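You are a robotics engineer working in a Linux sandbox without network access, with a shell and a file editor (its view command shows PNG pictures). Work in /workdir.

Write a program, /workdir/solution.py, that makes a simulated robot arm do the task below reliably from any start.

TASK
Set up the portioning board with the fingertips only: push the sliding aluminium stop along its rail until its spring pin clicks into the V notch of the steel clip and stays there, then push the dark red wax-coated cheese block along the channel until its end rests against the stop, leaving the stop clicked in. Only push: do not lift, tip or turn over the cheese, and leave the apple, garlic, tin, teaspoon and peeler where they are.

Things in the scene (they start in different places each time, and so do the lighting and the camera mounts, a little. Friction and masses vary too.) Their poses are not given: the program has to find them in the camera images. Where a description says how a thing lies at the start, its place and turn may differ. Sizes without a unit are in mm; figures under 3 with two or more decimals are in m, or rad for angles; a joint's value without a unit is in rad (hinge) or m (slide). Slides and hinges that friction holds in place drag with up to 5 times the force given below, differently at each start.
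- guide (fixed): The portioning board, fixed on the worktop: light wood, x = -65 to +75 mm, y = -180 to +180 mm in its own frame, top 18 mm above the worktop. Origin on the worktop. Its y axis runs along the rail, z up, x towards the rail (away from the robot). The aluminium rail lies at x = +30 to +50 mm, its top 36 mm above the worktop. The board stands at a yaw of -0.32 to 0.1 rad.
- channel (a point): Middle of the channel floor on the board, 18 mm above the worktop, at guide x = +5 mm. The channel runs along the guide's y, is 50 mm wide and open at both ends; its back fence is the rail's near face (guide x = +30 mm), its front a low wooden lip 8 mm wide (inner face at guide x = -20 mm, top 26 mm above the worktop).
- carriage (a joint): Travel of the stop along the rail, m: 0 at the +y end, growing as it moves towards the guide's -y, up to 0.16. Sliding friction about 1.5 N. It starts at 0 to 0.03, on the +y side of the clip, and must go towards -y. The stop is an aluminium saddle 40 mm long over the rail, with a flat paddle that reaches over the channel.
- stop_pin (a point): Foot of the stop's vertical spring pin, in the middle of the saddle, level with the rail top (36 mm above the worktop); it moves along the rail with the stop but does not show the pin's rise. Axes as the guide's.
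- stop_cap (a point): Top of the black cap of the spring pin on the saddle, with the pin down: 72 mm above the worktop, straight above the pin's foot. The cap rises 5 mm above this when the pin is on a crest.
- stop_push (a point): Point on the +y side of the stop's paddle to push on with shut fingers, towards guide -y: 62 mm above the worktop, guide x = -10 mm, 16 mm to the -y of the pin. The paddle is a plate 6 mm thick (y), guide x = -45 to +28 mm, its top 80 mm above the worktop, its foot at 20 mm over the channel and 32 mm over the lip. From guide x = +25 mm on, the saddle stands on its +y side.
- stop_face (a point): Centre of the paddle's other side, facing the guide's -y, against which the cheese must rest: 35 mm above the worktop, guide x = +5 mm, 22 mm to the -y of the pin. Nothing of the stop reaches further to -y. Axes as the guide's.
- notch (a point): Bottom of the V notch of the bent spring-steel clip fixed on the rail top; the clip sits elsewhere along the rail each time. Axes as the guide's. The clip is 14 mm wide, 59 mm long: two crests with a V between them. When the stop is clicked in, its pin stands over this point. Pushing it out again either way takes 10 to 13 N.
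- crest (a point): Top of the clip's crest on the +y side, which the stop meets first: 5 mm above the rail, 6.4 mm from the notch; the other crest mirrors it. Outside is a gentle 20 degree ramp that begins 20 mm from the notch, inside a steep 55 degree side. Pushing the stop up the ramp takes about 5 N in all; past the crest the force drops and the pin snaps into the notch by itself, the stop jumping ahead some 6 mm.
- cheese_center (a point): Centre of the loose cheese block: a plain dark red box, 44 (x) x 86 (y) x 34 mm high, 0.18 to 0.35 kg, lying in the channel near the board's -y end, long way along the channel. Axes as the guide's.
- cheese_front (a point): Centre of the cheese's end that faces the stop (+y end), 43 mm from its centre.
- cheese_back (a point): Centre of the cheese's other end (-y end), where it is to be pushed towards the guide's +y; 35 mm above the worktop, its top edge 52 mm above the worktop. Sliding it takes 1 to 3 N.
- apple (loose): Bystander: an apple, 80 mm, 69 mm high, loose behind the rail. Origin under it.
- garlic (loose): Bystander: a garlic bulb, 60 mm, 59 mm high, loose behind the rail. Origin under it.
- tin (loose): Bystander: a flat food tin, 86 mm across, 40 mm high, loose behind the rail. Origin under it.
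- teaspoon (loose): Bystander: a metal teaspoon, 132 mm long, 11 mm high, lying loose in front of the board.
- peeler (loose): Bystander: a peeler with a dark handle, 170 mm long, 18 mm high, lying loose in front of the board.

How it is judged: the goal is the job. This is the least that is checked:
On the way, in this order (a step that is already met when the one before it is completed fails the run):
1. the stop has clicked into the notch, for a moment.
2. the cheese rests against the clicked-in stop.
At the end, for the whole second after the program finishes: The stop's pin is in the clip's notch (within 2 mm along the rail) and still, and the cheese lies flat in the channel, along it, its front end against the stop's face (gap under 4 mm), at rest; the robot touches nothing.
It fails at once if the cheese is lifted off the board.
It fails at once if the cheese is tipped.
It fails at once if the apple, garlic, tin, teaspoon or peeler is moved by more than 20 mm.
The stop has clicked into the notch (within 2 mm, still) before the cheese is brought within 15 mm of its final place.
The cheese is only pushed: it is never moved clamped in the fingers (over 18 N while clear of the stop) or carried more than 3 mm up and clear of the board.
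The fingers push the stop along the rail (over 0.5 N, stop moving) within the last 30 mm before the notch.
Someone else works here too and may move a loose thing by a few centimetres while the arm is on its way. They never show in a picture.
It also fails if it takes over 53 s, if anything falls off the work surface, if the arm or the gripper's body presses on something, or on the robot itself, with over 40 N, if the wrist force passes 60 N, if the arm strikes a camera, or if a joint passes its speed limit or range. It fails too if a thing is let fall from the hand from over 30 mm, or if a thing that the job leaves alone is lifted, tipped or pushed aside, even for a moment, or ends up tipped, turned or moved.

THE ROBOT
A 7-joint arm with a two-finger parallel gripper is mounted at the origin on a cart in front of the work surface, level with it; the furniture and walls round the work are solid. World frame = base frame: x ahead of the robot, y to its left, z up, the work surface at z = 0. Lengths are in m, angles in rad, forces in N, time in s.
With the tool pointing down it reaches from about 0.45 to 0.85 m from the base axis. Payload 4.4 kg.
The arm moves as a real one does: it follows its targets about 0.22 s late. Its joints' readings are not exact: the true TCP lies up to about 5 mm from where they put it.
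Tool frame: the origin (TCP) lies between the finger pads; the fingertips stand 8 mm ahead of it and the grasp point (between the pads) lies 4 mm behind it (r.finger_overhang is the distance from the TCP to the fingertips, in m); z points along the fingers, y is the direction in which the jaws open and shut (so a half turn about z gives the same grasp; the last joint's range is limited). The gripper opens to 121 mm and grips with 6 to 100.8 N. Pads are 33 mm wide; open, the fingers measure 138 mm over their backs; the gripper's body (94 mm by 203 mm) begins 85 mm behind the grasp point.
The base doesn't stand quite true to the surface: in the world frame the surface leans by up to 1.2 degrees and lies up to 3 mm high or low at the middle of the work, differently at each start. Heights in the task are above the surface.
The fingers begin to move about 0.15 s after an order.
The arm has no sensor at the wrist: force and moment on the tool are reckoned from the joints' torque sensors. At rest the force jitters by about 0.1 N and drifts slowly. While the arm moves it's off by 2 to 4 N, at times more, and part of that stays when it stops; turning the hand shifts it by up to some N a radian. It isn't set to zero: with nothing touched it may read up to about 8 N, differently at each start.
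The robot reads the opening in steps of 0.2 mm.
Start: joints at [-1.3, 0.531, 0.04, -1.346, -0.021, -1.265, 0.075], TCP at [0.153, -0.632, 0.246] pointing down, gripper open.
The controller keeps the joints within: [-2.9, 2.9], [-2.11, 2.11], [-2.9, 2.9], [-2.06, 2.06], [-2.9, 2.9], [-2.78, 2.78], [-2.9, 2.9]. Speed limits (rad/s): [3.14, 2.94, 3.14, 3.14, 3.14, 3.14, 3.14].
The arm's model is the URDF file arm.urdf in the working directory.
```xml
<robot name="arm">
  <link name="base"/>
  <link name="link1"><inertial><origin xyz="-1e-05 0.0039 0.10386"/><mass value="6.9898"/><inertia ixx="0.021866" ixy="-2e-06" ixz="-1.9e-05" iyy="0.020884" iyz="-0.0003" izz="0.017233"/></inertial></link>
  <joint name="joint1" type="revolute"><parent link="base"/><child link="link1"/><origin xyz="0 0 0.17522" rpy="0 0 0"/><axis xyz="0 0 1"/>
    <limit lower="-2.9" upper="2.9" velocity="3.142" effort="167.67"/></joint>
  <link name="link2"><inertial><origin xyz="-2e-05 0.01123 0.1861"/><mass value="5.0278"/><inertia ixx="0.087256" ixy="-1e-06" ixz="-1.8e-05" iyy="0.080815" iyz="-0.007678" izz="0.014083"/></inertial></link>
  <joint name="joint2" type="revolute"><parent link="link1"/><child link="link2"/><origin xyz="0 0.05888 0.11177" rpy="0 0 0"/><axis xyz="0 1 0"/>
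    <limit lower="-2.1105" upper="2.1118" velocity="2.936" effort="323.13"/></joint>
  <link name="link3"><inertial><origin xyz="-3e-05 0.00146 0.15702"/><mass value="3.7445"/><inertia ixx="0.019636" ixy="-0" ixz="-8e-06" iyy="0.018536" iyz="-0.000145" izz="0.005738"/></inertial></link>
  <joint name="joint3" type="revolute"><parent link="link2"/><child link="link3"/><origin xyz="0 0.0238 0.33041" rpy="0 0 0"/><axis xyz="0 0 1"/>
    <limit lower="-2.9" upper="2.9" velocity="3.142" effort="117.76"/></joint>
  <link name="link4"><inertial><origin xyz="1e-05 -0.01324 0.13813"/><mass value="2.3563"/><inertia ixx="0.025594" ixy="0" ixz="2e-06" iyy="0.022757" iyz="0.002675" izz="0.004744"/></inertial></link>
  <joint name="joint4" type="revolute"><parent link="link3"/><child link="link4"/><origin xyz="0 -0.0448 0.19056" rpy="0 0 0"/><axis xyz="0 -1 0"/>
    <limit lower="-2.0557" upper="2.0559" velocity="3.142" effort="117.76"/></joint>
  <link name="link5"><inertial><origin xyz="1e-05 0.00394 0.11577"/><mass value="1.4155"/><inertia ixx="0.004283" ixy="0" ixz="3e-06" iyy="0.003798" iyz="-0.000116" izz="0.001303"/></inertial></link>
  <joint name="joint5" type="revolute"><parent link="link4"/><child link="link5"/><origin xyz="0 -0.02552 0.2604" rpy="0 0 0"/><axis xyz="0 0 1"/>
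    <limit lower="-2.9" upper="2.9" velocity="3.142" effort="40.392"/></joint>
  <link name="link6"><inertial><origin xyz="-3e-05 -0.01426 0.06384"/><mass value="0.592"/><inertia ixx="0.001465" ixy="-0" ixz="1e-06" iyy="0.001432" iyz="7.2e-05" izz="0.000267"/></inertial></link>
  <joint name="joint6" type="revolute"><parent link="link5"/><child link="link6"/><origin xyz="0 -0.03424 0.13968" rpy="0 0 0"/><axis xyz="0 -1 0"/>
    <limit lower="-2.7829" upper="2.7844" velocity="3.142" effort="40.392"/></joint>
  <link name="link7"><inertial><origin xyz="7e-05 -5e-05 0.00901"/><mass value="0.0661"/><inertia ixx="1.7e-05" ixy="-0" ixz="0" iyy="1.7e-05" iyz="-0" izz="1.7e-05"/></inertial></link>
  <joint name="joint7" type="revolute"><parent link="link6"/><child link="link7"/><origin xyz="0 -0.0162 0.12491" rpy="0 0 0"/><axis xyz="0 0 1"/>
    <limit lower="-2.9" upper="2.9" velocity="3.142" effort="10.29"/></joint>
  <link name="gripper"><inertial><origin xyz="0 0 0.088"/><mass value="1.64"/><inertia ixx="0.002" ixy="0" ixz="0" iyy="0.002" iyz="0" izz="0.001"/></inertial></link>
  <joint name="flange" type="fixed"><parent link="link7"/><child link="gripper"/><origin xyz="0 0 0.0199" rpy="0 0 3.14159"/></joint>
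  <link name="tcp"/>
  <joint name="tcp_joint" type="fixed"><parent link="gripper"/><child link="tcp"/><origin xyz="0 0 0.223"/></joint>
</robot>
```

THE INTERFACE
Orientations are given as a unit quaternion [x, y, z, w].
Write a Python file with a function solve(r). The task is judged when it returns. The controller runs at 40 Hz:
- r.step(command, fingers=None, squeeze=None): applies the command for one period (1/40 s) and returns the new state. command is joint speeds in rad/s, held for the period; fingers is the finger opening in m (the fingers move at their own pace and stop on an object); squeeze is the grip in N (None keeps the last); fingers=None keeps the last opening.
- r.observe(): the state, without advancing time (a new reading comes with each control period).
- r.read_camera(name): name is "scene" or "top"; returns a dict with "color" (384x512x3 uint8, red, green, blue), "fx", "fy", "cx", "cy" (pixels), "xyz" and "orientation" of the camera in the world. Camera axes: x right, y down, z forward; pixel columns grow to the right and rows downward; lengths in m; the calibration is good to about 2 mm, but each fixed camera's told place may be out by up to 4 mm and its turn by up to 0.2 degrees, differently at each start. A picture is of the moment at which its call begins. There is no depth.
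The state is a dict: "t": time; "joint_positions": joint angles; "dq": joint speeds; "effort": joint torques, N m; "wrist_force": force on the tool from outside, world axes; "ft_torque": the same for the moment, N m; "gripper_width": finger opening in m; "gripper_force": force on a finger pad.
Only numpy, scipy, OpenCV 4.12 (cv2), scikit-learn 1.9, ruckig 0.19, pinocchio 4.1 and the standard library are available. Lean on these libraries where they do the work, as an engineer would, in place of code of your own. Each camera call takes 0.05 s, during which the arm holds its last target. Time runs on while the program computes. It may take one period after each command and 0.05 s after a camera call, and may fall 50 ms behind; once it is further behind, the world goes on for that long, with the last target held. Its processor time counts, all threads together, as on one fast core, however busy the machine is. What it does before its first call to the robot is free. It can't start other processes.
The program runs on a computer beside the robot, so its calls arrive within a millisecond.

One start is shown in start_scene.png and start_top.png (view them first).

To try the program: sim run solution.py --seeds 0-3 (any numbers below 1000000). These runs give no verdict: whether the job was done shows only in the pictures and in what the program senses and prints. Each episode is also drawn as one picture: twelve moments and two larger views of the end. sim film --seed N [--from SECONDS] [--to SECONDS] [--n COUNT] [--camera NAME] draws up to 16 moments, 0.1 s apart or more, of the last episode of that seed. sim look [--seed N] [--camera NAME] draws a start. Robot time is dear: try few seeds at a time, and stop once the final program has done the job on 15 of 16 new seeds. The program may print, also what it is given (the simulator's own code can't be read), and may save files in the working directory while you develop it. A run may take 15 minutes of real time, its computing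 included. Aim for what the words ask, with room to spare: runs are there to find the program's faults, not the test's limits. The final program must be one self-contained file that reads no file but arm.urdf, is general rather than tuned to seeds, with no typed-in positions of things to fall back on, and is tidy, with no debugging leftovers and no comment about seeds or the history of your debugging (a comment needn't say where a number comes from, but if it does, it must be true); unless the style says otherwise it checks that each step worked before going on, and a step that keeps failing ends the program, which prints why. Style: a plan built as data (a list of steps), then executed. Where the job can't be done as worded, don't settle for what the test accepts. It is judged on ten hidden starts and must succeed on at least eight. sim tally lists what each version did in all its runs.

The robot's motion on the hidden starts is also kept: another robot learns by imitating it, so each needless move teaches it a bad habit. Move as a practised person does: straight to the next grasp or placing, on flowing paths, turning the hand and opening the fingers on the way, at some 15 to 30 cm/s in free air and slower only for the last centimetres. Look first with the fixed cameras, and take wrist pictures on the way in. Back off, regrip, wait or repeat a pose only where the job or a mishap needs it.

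View /workdir/start_scene.png

View /workdir/start_top.png

```bash
cd /workdir; ls -la; sim --help; nproc; python -V
```

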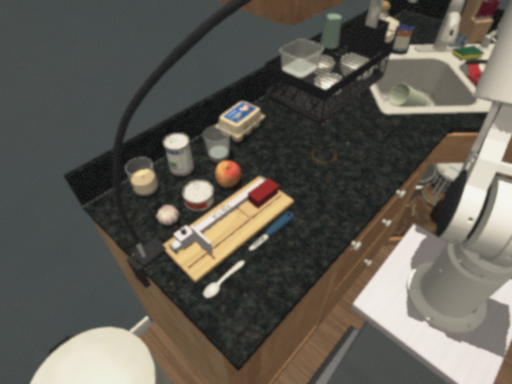

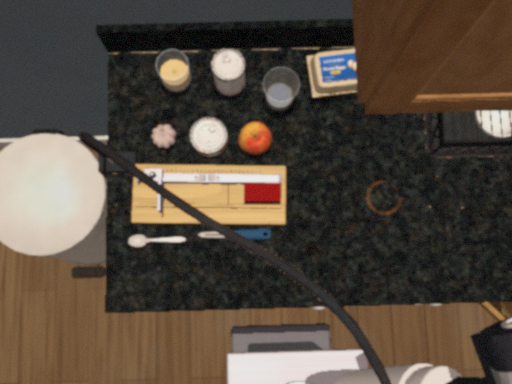

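```text
total 620
drwxr-xr-x  3 agent agent   4096 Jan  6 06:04 .
drwxr-xr-x 23 root  root    4096 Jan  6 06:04 ..
-rw-r--r--  1 agent agent   3484 Jan  1  1970 arm.urdf
drwxr-xr-x  2 agent agent   4096 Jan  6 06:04 pics
-rw-r--r--  1 agent agent 292879 Jan  1  1970 start_scene.png
-rw-r--r--  1 agent agent 320230 Jan  1  1970 start_top.png
usage: sim [-h] {run,look,film,tally} ...

positional arguments:
  {run,look,film,tally}

options:
  -h, --help            show this help message and exit
4
Python 3.13.15
```

```bash
cd /workdir; sim run --help; sim look --help; sim film --help; mkdir -p data; cat > grab.py <<'E'
import numpy as np, pickle, time, os
def solve(r):
    out={'s':r.observe()}
    for n in ('scene','top'):
        out[n]=[r.read_camera(n) for _ in range(3)]
        print(n,{k:v for k,v in out[n][0].items() if k!='color'})
    print(out['s'], [a for a in dir(r) if not a.startswith('_')])
    k=len(os.listdir('data'))
    pickle.dump(out,open(f'data/g{time.time_ns()}.pkl','wb'))
E
sim run grab.py --seeds 0-1; ls data pics
```

```text
usage: sim run [-h] [--seeds SEEDS] [--film] program

positional arguments:
  program

options:
  -h, --help     show this help message and exit
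  --seeds SEEDS
  --film
usage: sim look [-h] [--seed SEED] [--camera CAMERA]

options:
  -h, --help       show this help message and exit
  --seed SEED
  --camera CAMERA
usage: sim film [-h] [--seed SEED] [--from START] [--to STOP] [--n N]
                [--camera CAMERA]

options:
  -h, --help       show this help message and exit
  --seed SEED
  --from START
  --to STOP
  --n N
  --camera CAMERA
seed 0: ran (1.6 s)
  peaks (forces smoothed over 0.04 s; joint_speed as a share of its limit): {'wrist_N': 0.03, 'joint_speed': 0.0}
  printed:
    scene {'fx': 340.7249206898814, 'fy': 340.7249206898814, 'cx': 255.94045674967765, 'cy': 194.7914733380332, 'xyz': array([0.07609493, 0.54393886, 0.7460384 ]), 'orientation': array([-0.31606368,  0.87702819, -0.33564262,  0.13516411])}
    top {'fx': 595.1552919254714, 'fy': 595.1552919254714, 'cx': 254.2723440550712, 'cy': 196.46722309154984, 'xyz': array([0.27859649, 0.10234771, 1.36744276]), 'orientation': array([ 0.70529355, -0.70302356,  0.0612664 , -0.067567  ])}
    {'t': 0.0, 'joint_positions': array([-1.29969708,  0.53187757,  0.04037146, -1.34582811, -0.02127005,
           -1.26502446,  0.07540458]), 'dq': array([-0.00153439, -0.00066713, -0.0014355 ,  0.0001808 ,  0.00075739,
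            0.00231517,  0.00028991]), 'effort': array([ -2.41487513, -49.73302449,  -4.02734534,  21.70856529,
            -2.07333419,   0.94783168,   0.17845974]), 'wrist_force': array([ 2.41551188,  3.41405798, -5.64017641]), 'ft_torque': array([ 0.59719204, -0.1393353 ,  0.17020599]), 'gripper_force': 0.0, 'gripper_width': 0.12112} ['MotionError', 'finger_overhang', 'observe', 'read_camera', 'step']
seed 1: ran (1.6 s)
  peaks (forces smoothed over 0.04 s; joint_speed as a share of its limit): {'wrist_N': 0.02, 'joint_speed': 0.0}
  printed:
    scene {'fx': 340.7249206898814, 'fy': 340.7249206898814, 'cx': 255.94045674967765, 'cy': 194.7914733380332, 'xyz': array([0.10349617, 0.57083225, 0.74894029]), 'orientation': array([-0.34794862,  0.86513158, -0.33694718,  0.13017564])}
    top {'fx': 595.1552919254714, 'fy': 595.1552919254714, 'cx': 254.2723440550712, 'cy': 196.46722309154984, 'xyz': array([0.30295168, 0.10761658, 1.36510778]), 'orientation': array([-0.69873968,  0.71186044, -0.05277026,  0.04725332])}
    {'t': 0.0, 'joint_positions': array([-1.29972084,  0.53121177,  0.0403566 , -1.34583185, -0.0212816 ,
           -1.2650104 ,  0.07539869]), 'dq': array([-1.40059598e-03,  7.88858269e-05,  1.32363139e-03,  2.36382410e-03,
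            1.17417292e-03,  7.83146595e-04,  2.85821379e-04]), 'effort': array([ 1.23128792e+00, -5.14864786e+01, -1.84513244e+00,  1.77883972e+01,
           -8.31390050e-01, -5.26940684e-01,  3.68920385e-02]), 'wrist_force': array([ 0.16899053, -4.13066462, -1.47802959]), 'ft_torque': array([ 0.02267494, -0.01631614,  0.0328661 ]), 'gripper_force': 0.0, 'gripper_width': 0.12112} ['MotionError', 'finger_overhang', 'observe', 'read_camera', 'step']
2 run
data:
g1799215523799035381.pkl
g1799215524574073620.pkl

pics:
```

```bash
cd /workdir; rm data/*; cat > grab.py <<'E'
import numpy as np, pickle, time, os
def solve(r):
    out={'s':r.observe()}
    for n in ('scene','top'):
        out[n]=[r.read_camera(n) for _ in range(3)]
    pickle.dump(out,open(f'data/g{time.time_ns()}.pkl','wb'))
E
for s in $(seq 0 15); do sim run grab.py --seeds $s >/dev/null; mv data/g*.pkl data/s$s.pkl; done; ls data pics . ; sim look --seed 1; sim look --seed 1 --camera foo
```

```text
.:
arm.urdf
data
grab.py
pics
start_scene.png
start_top.png

data:
s0.pkl
s1.pkl
s10.pkl
s11.pkl
s12.pkl
s13.pkl
s14.pkl
s15.pkl
s2.pkl
s3.pkl
s4.pkl
s5.pkl
s6.pkl
s7.pkl
s8.pkl
s9.pkl

pics:
picture: /workdir/pics/look_1.png
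refused: cameras: scene, top
```

```bash
cd /workdir; cat > dev.py <<'E'
import numpy as np, pickle, cv2
from scipy.spatial.transform import Rotation as Rot
def load(s): return pickle.load(open(f'data/s{s}.pkl','rb'))
def proj(c,P):
    R=Rot.from_quat(c['orientation']).as_matrix(); p=(np.asarray(P)-c['xyz'])@R
    return np.stack([c['fx']*p[...,0]/p[...,2]+c['cx'],c['fy']*p[...,1]/p[...,2]+c['cy']],-1)
def save(n,im): cv2.imwrite(n,np.ascontiguousarray(im[...,::-1]))
E
python - <<'E'
from dev import *
for n in('top','scene'):
    ims=[load(s)[n][0]['color'] for s in range(16)]
    save(f'pics/all_{n}.png',np.vstack([np.hstack(ims[i*4:i*4+4]) for i in range(4)]))
d=load(0); a=[x['color'].astype(float) for x in d['top']]; print((a[0]-a[1]).std())
E
```

View /workdir/pics/all_top.png

View /workdir/pics/all_scene.png

```text
3.6545537672678345
```

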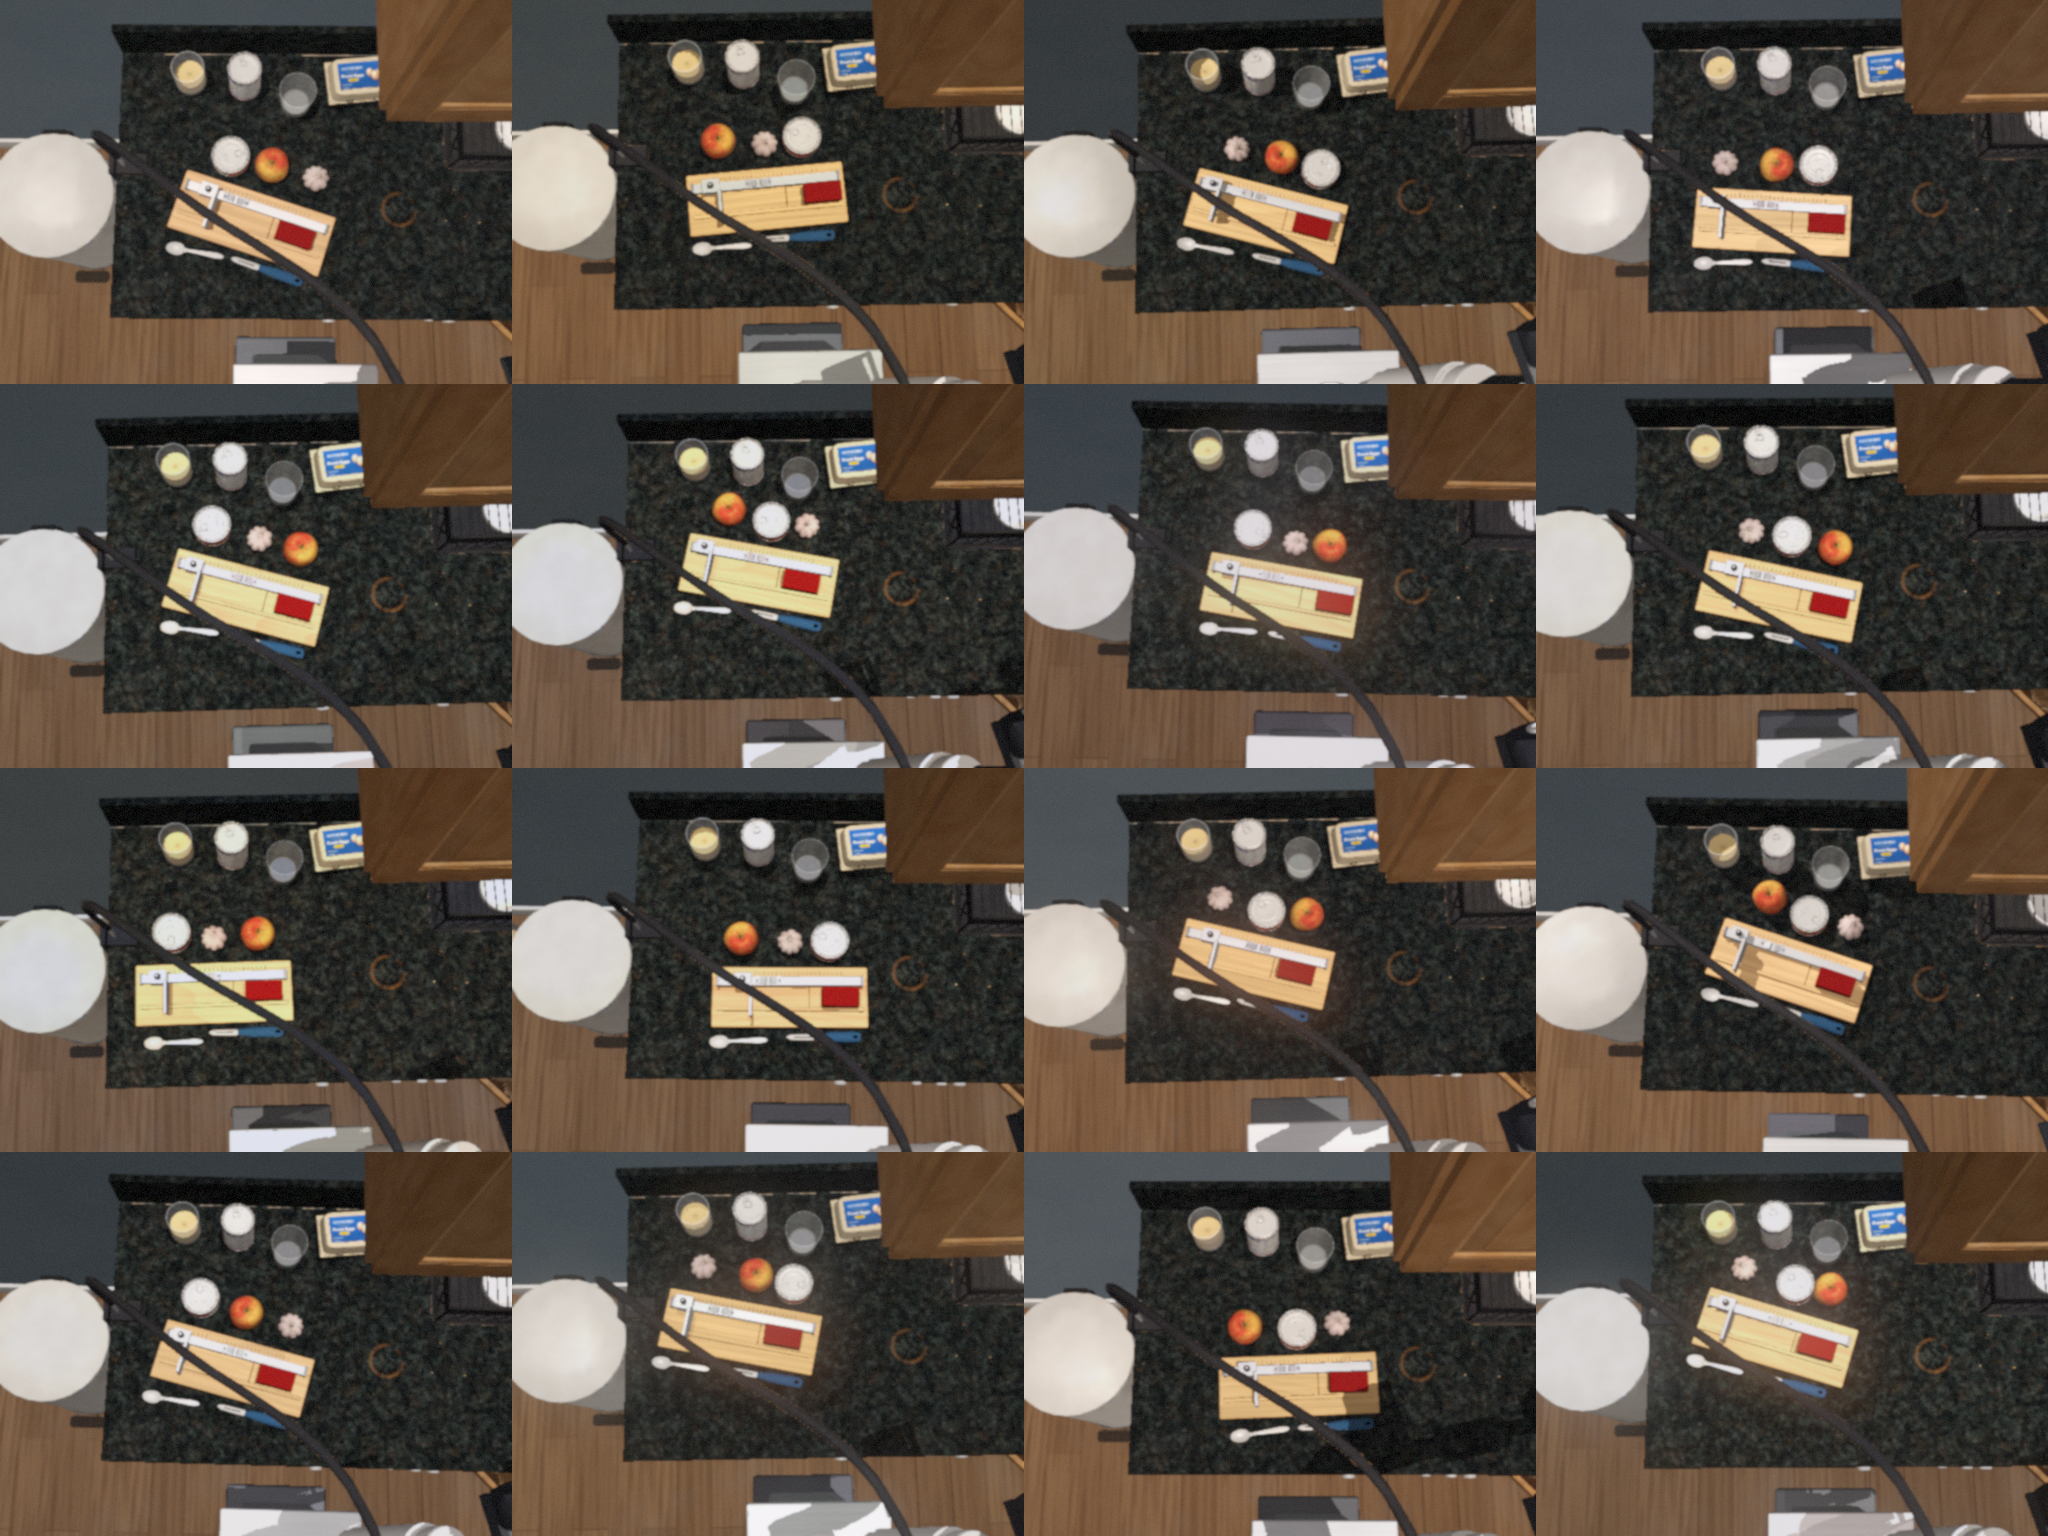

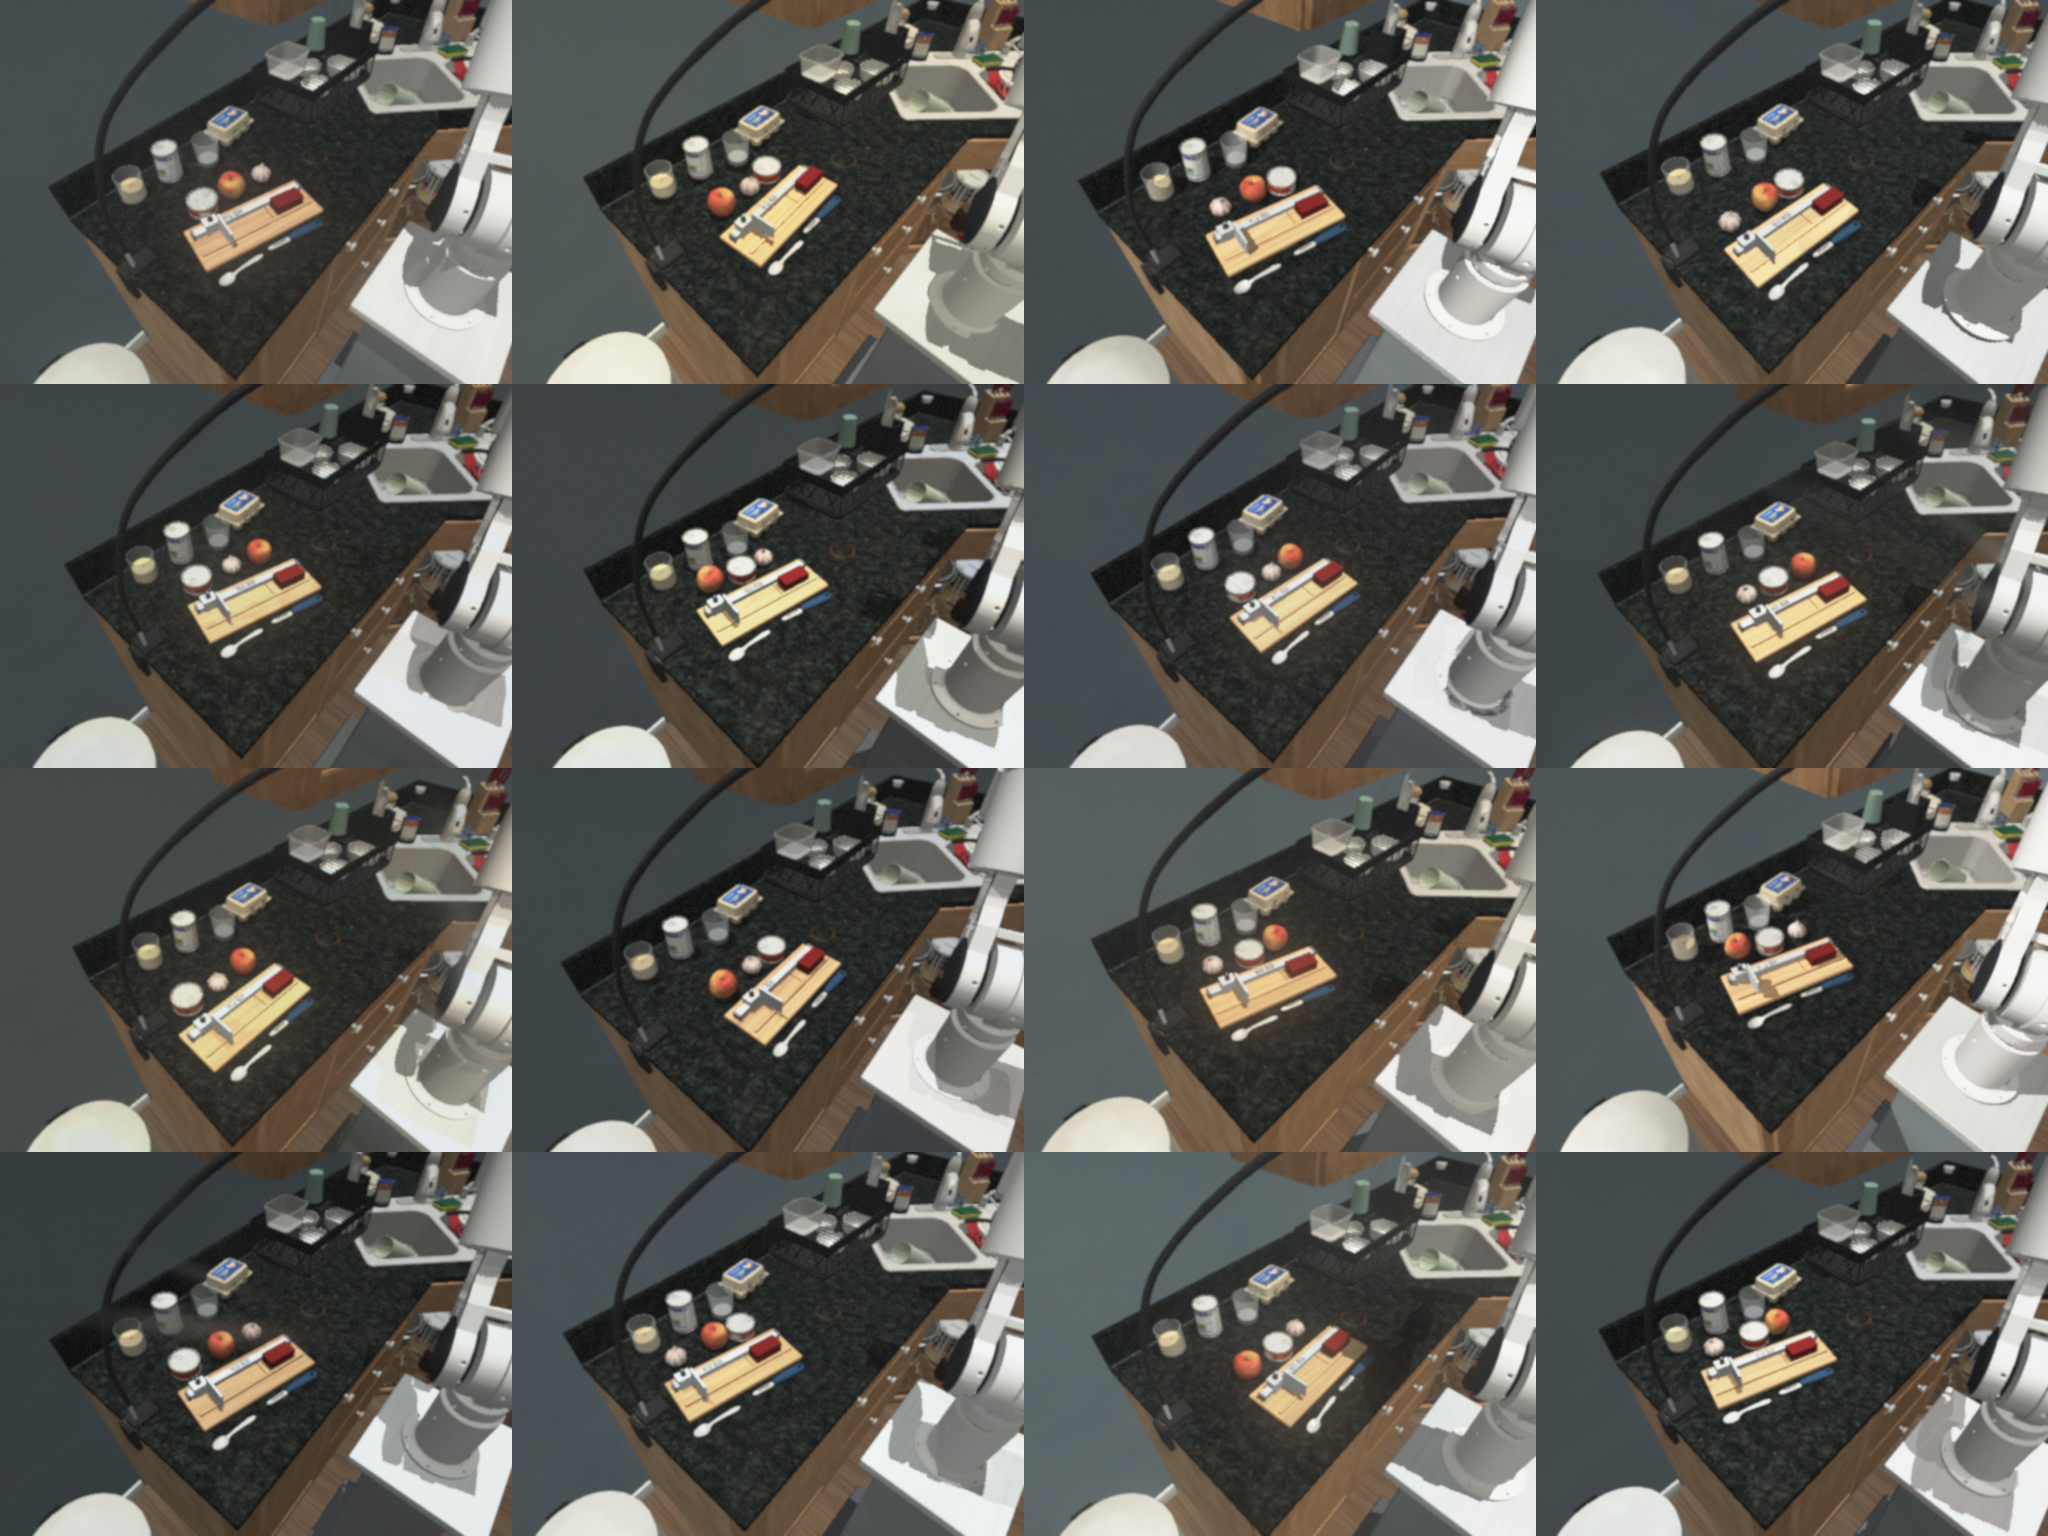

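```bash
cd /workdir; cat > v1.py <<'E'
from dev import *
from scipy.optimize import least_squares
from scipy.ndimage import map_coordinates
def avg(cs):
    c=dict(cs[0]); c['color']=np.mean([x['color'] for x in cs],0).astype(np.float32); return c
def samp(c,P):
    uv=proj(c,P).astype(np.float32); sh=uv.shape[:-1]; uv=uv.reshape(sh[0],-1,2)
    return cv2.remap(c['color'],uv[...,0],uv[...,1],cv2.INTER_CUBIC).reshape(*sh,3)
def wood(im):
    r,g,b=np.moveaxis(im,-1,0)
    return (r>130)&(g>0.66*r)&(b<0.8*g)&(g<1.1*r)
def coarse(c):
    xs=np.arange(0.3,0.95,0.003); ys=np.arange(-0.3,0.7,0.003)
    X,Y=np.meshgrid(xs,ys,indexing='ij'); m=wood(samp(c,np.stack([X,Y,X*0+0.018],-1))).astype(np.float32)
    return xs,ys,m
def find(cs):
    ms=[coarse(c) for c in cs]; xs,ys,_=ms[0]; m=sum(x[2] for x in ms)
    best=(-1e9,)
    u=np.arange(-70,71)*0.003; U,V=np.meshgrid(u,u,indexing='ij')
    for a in np.arange(-0.4,0.2,0.03):
        gx=U*np.cos(a)+V*np.sin(a); gy=-U*np.sin(a)+V*np.cos(a)
        i=(abs(gx-.005)<.07)&(abs(gy)<.18); o=(abs(gx-.005)<.085)&(abs(gy)<.195)
        k=(2.0*i-o).astype(np.float32); s=cv2.filter2D(m,-1,k,borderType=cv2.BORDER_CONSTANT); j=np.unravel_index(s.argmax(),s.shape)
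        best=max(best,(s.max(),xs[j[0]],ys[j[1]],a))
    return best
def W(p,G):
    return np.asarray(G)@Rot.from_euler('z',p[2]).as_matrix().T+[p[0],p[1],0]
if __name__=='__main__':
  rows=[]
  for s in range(16):
    d=load(s); cs=[avg(d[n]) for n in('top','scene')]
    b=find(cs); print(s,np.round(b,3))
    X,Y=np.meshgrid(np.arange(.1,-.09,-.0005),np.arange(.21,-.21,-.0005),indexing='ij')
    rows.append(np.hstack([samp(c,W(b[1:],np.stack([X,Y,X*0+.036],-1))) for c in cs]))
  for k in range(4): save(f'pics/rect{k}.png',np.vstack(rows[4*k:4*k+4]).clip(0,255).astype(np.uint8))
E
python v1.py
```

View /workdir/pics/rect0.png

View /workdir/pics/rect2.png

```text
0 [ 6.077e+03  4.620e-01  1.230e-01 -3.100e-01]
1 [7.131e+03 4.860e-01 9.600e-02 8.000e-02]
2 [ 5.956e+03  4.620e-01  1.380e-01 -2.800e-01]
3 [ 6.59e+03  4.44e-01  1.50e-01 -7.00e-02]
4 [ 6.874e+03  4.950e-01  1.170e-01 -2.800e-01]
5 [ 6.91e+03  5.31e-01  1.20e-01 -2.20e-01]
6 [ 6.644e+03  4.710e-01  9.000e-02 -1.600e-01]
7 [ 6.546e+03  4.620e-01  1.080e-01 -2.200e-01]
8 [6.72e+03 4.53e-01 1.89e-01 2.00e-02]
9 [6.263e+03 4.320e-01 6.600e-02 2.000e-02]
10 [ 6.792e+03  5.130e-01  1.410e-01 -2.500e-01]
11 [ 6.642e+03  5.160e-01  1.140e-01 -3.100e-01]
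12 [ 6.528e+03  4.650e-01  1.440e-01 -2.500e-01]
13 [ 6.748e+03  5.370e-01  1.710e-01 -2.200e-01]
14 [6.148e+03 4.410e-01 6.300e-02 5.000e-02]
15 [ 6.795e+03  5.370e-01  1.470e-01 -3.100e-01]
```

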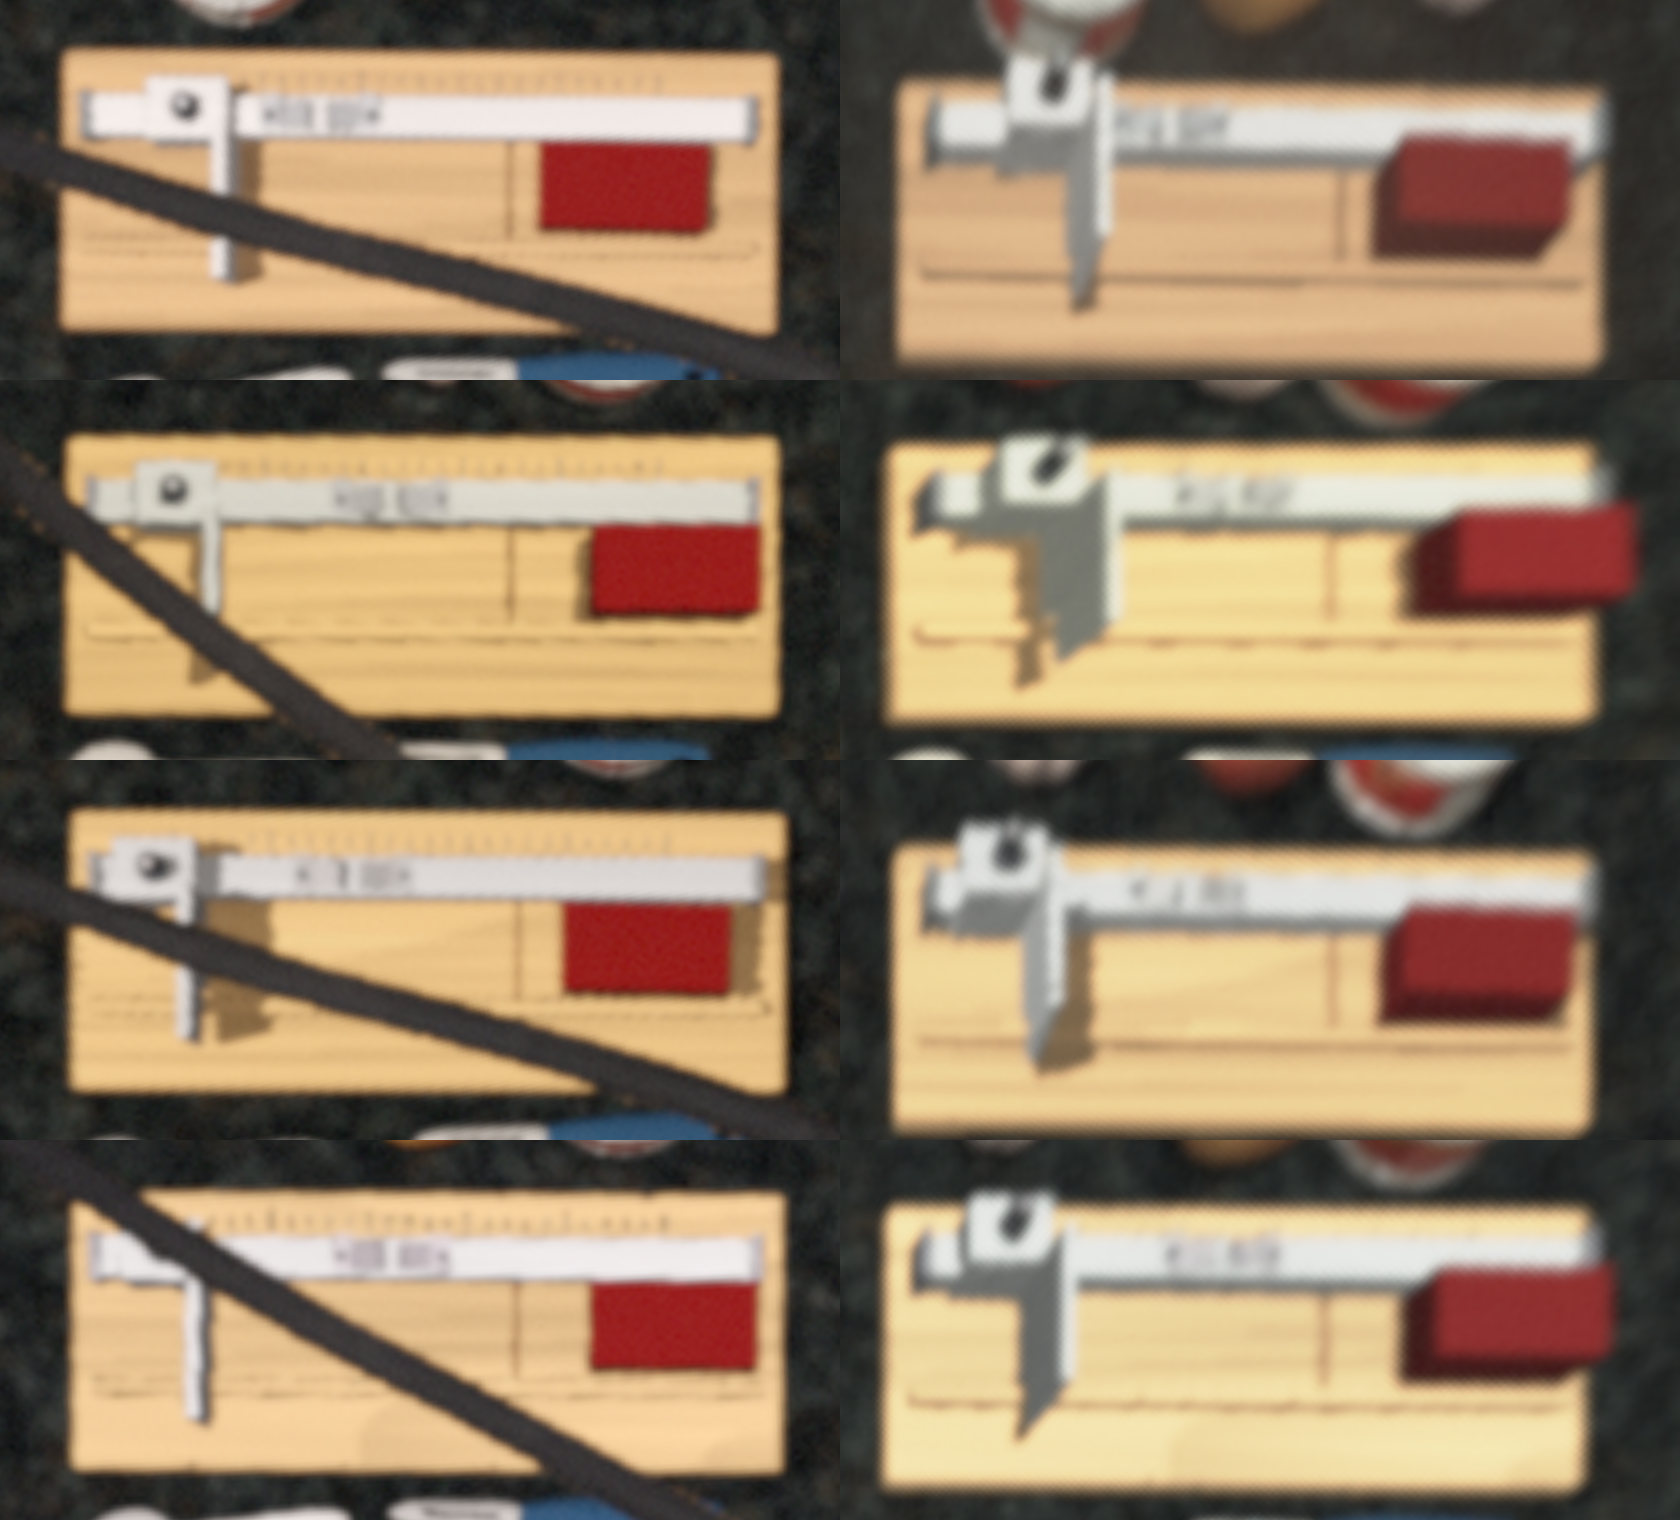

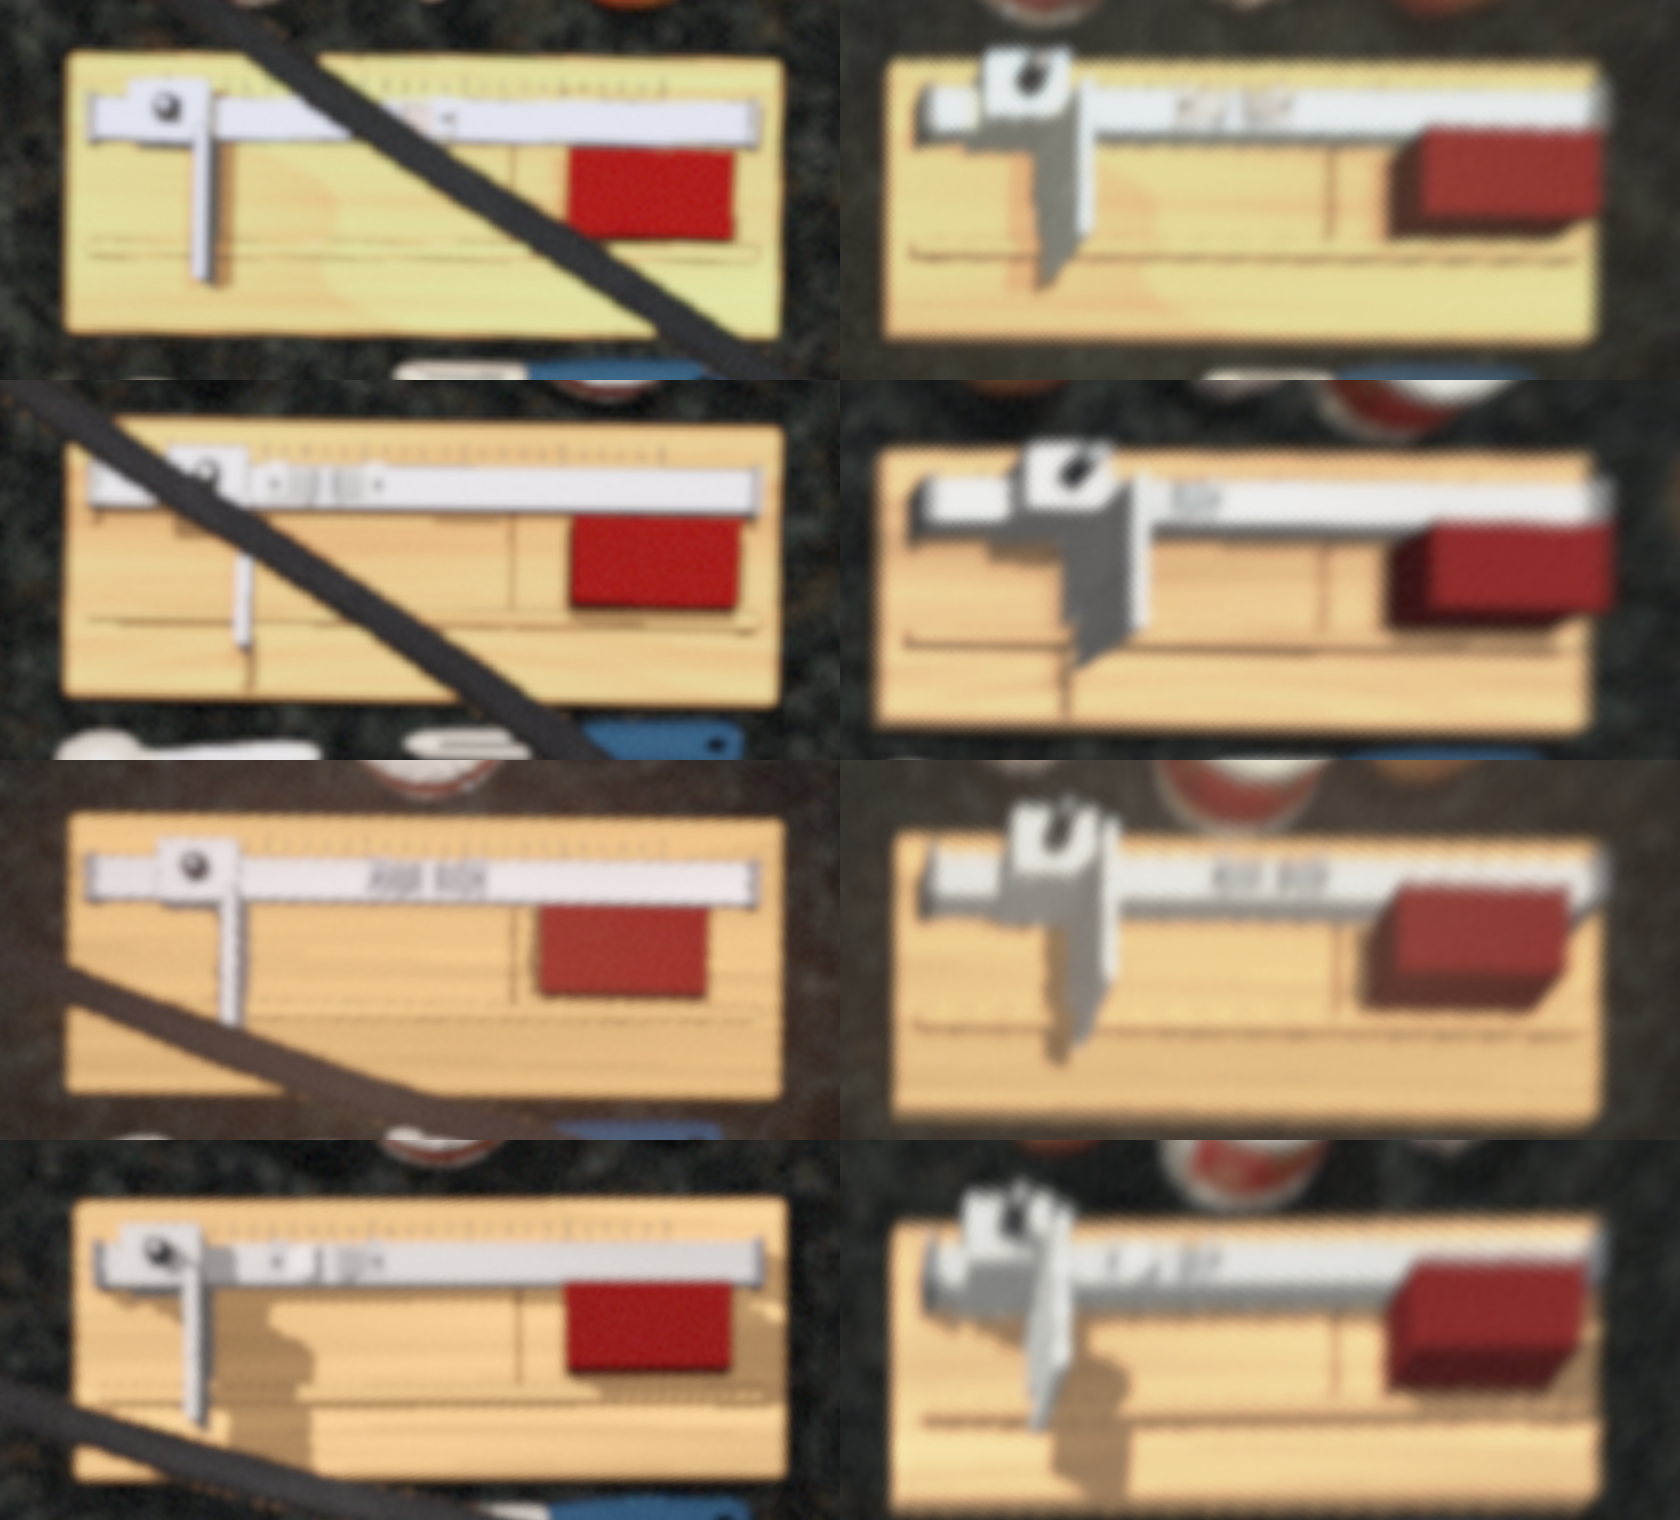

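```bash
cd /workdir; cat > k.py <<'E'
from v1 import *
import pinocchio as pin
m=pin.buildModelFromUrdf('arm.urdf'); D=m.createData(); f=m.getFrameId('tcp')
def fk(q): pin.framesForwardKinematics(m,D,np.array(q)); return D.oMf[f]
print(fk([-1.3, 0.531, 0.04, -1.346, -0.021, -1.265, 0.075]))
for q4 in(-2.06,-2,-1.9):
  for t in (0,.1,.2,.3):
    q2=min(np.arange(0,1,.002),key=lambda a:abs(fk([0,a,0,q4,0,a-q4-np.pi-t,0]).translation[2]-.04))
    print(q4,t,q2,fk([0,q2,0,q4,0,q2-q4-np.pi-t,0]).translation)
ims=[]
for s in (0,1,9,14):
    c=avg(load(s)['scene']); b=find([avg(load(s)['top']),c]); u=proj(c,W(b[1:],[0,0,0])).astype(int)
    ims.append(cv2.resize(c['color'][u[1]-75:u[1]+60,u[0]-85:u[0]+85],None,fx=5,fy=5,interpolation=cv2.INTER_CUBIC))
save('pics/z.png',np.vstack([np.hstack(ims[:2]),np.hstack(ims[2:])]).clip(0,255).astype(np.uint8))
E
python k.py
```

View /workdir/pics/z.png

```text
  R =
    0.234417    -0.972136  0.000217335
   -0.972136    -0.234417   6.2911e-05
-1.02111e-05 -0.000226027           -1
  p =  0.152251 -0.631797  0.246535

-2.06 0 0.504 [ 0.47004026 -0.03808     0.04019264]
-2.06 0.1 0.508 [ 0.43380082 -0.03808     0.04014904]
-2.06 0.2 0.52 [ 0.39884364 -0.03808     0.03998854]
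-2.06 0.3 0.54 [ 0.36539593 -0.03808     0.03962413]
-2 0 0.532 [ 0.49332539 -0.03808     0.04013085]
-2 0.1 0.536 [ 0.45708551 -0.03808     0.03999411]
-2 0.2 0.548 [ 0.42212481 -0.03808     0.03955421]
-2 0.3 0.5660000000000001 [ 0.38845652 -0.03808     0.0397188 ]
-1.9 0 0.578 [ 0.53106162 -0.03808     0.04034529]
-1.9 0.1 0.582 [ 0.4948223 -0.03808    0.0400576]
-1.9 0.2 0.592 [ 0.45963326 -0.03808     0.04023051]
-1.9 0.3 0.61 [ 0.42597108 -0.03808     0.03971987]
```

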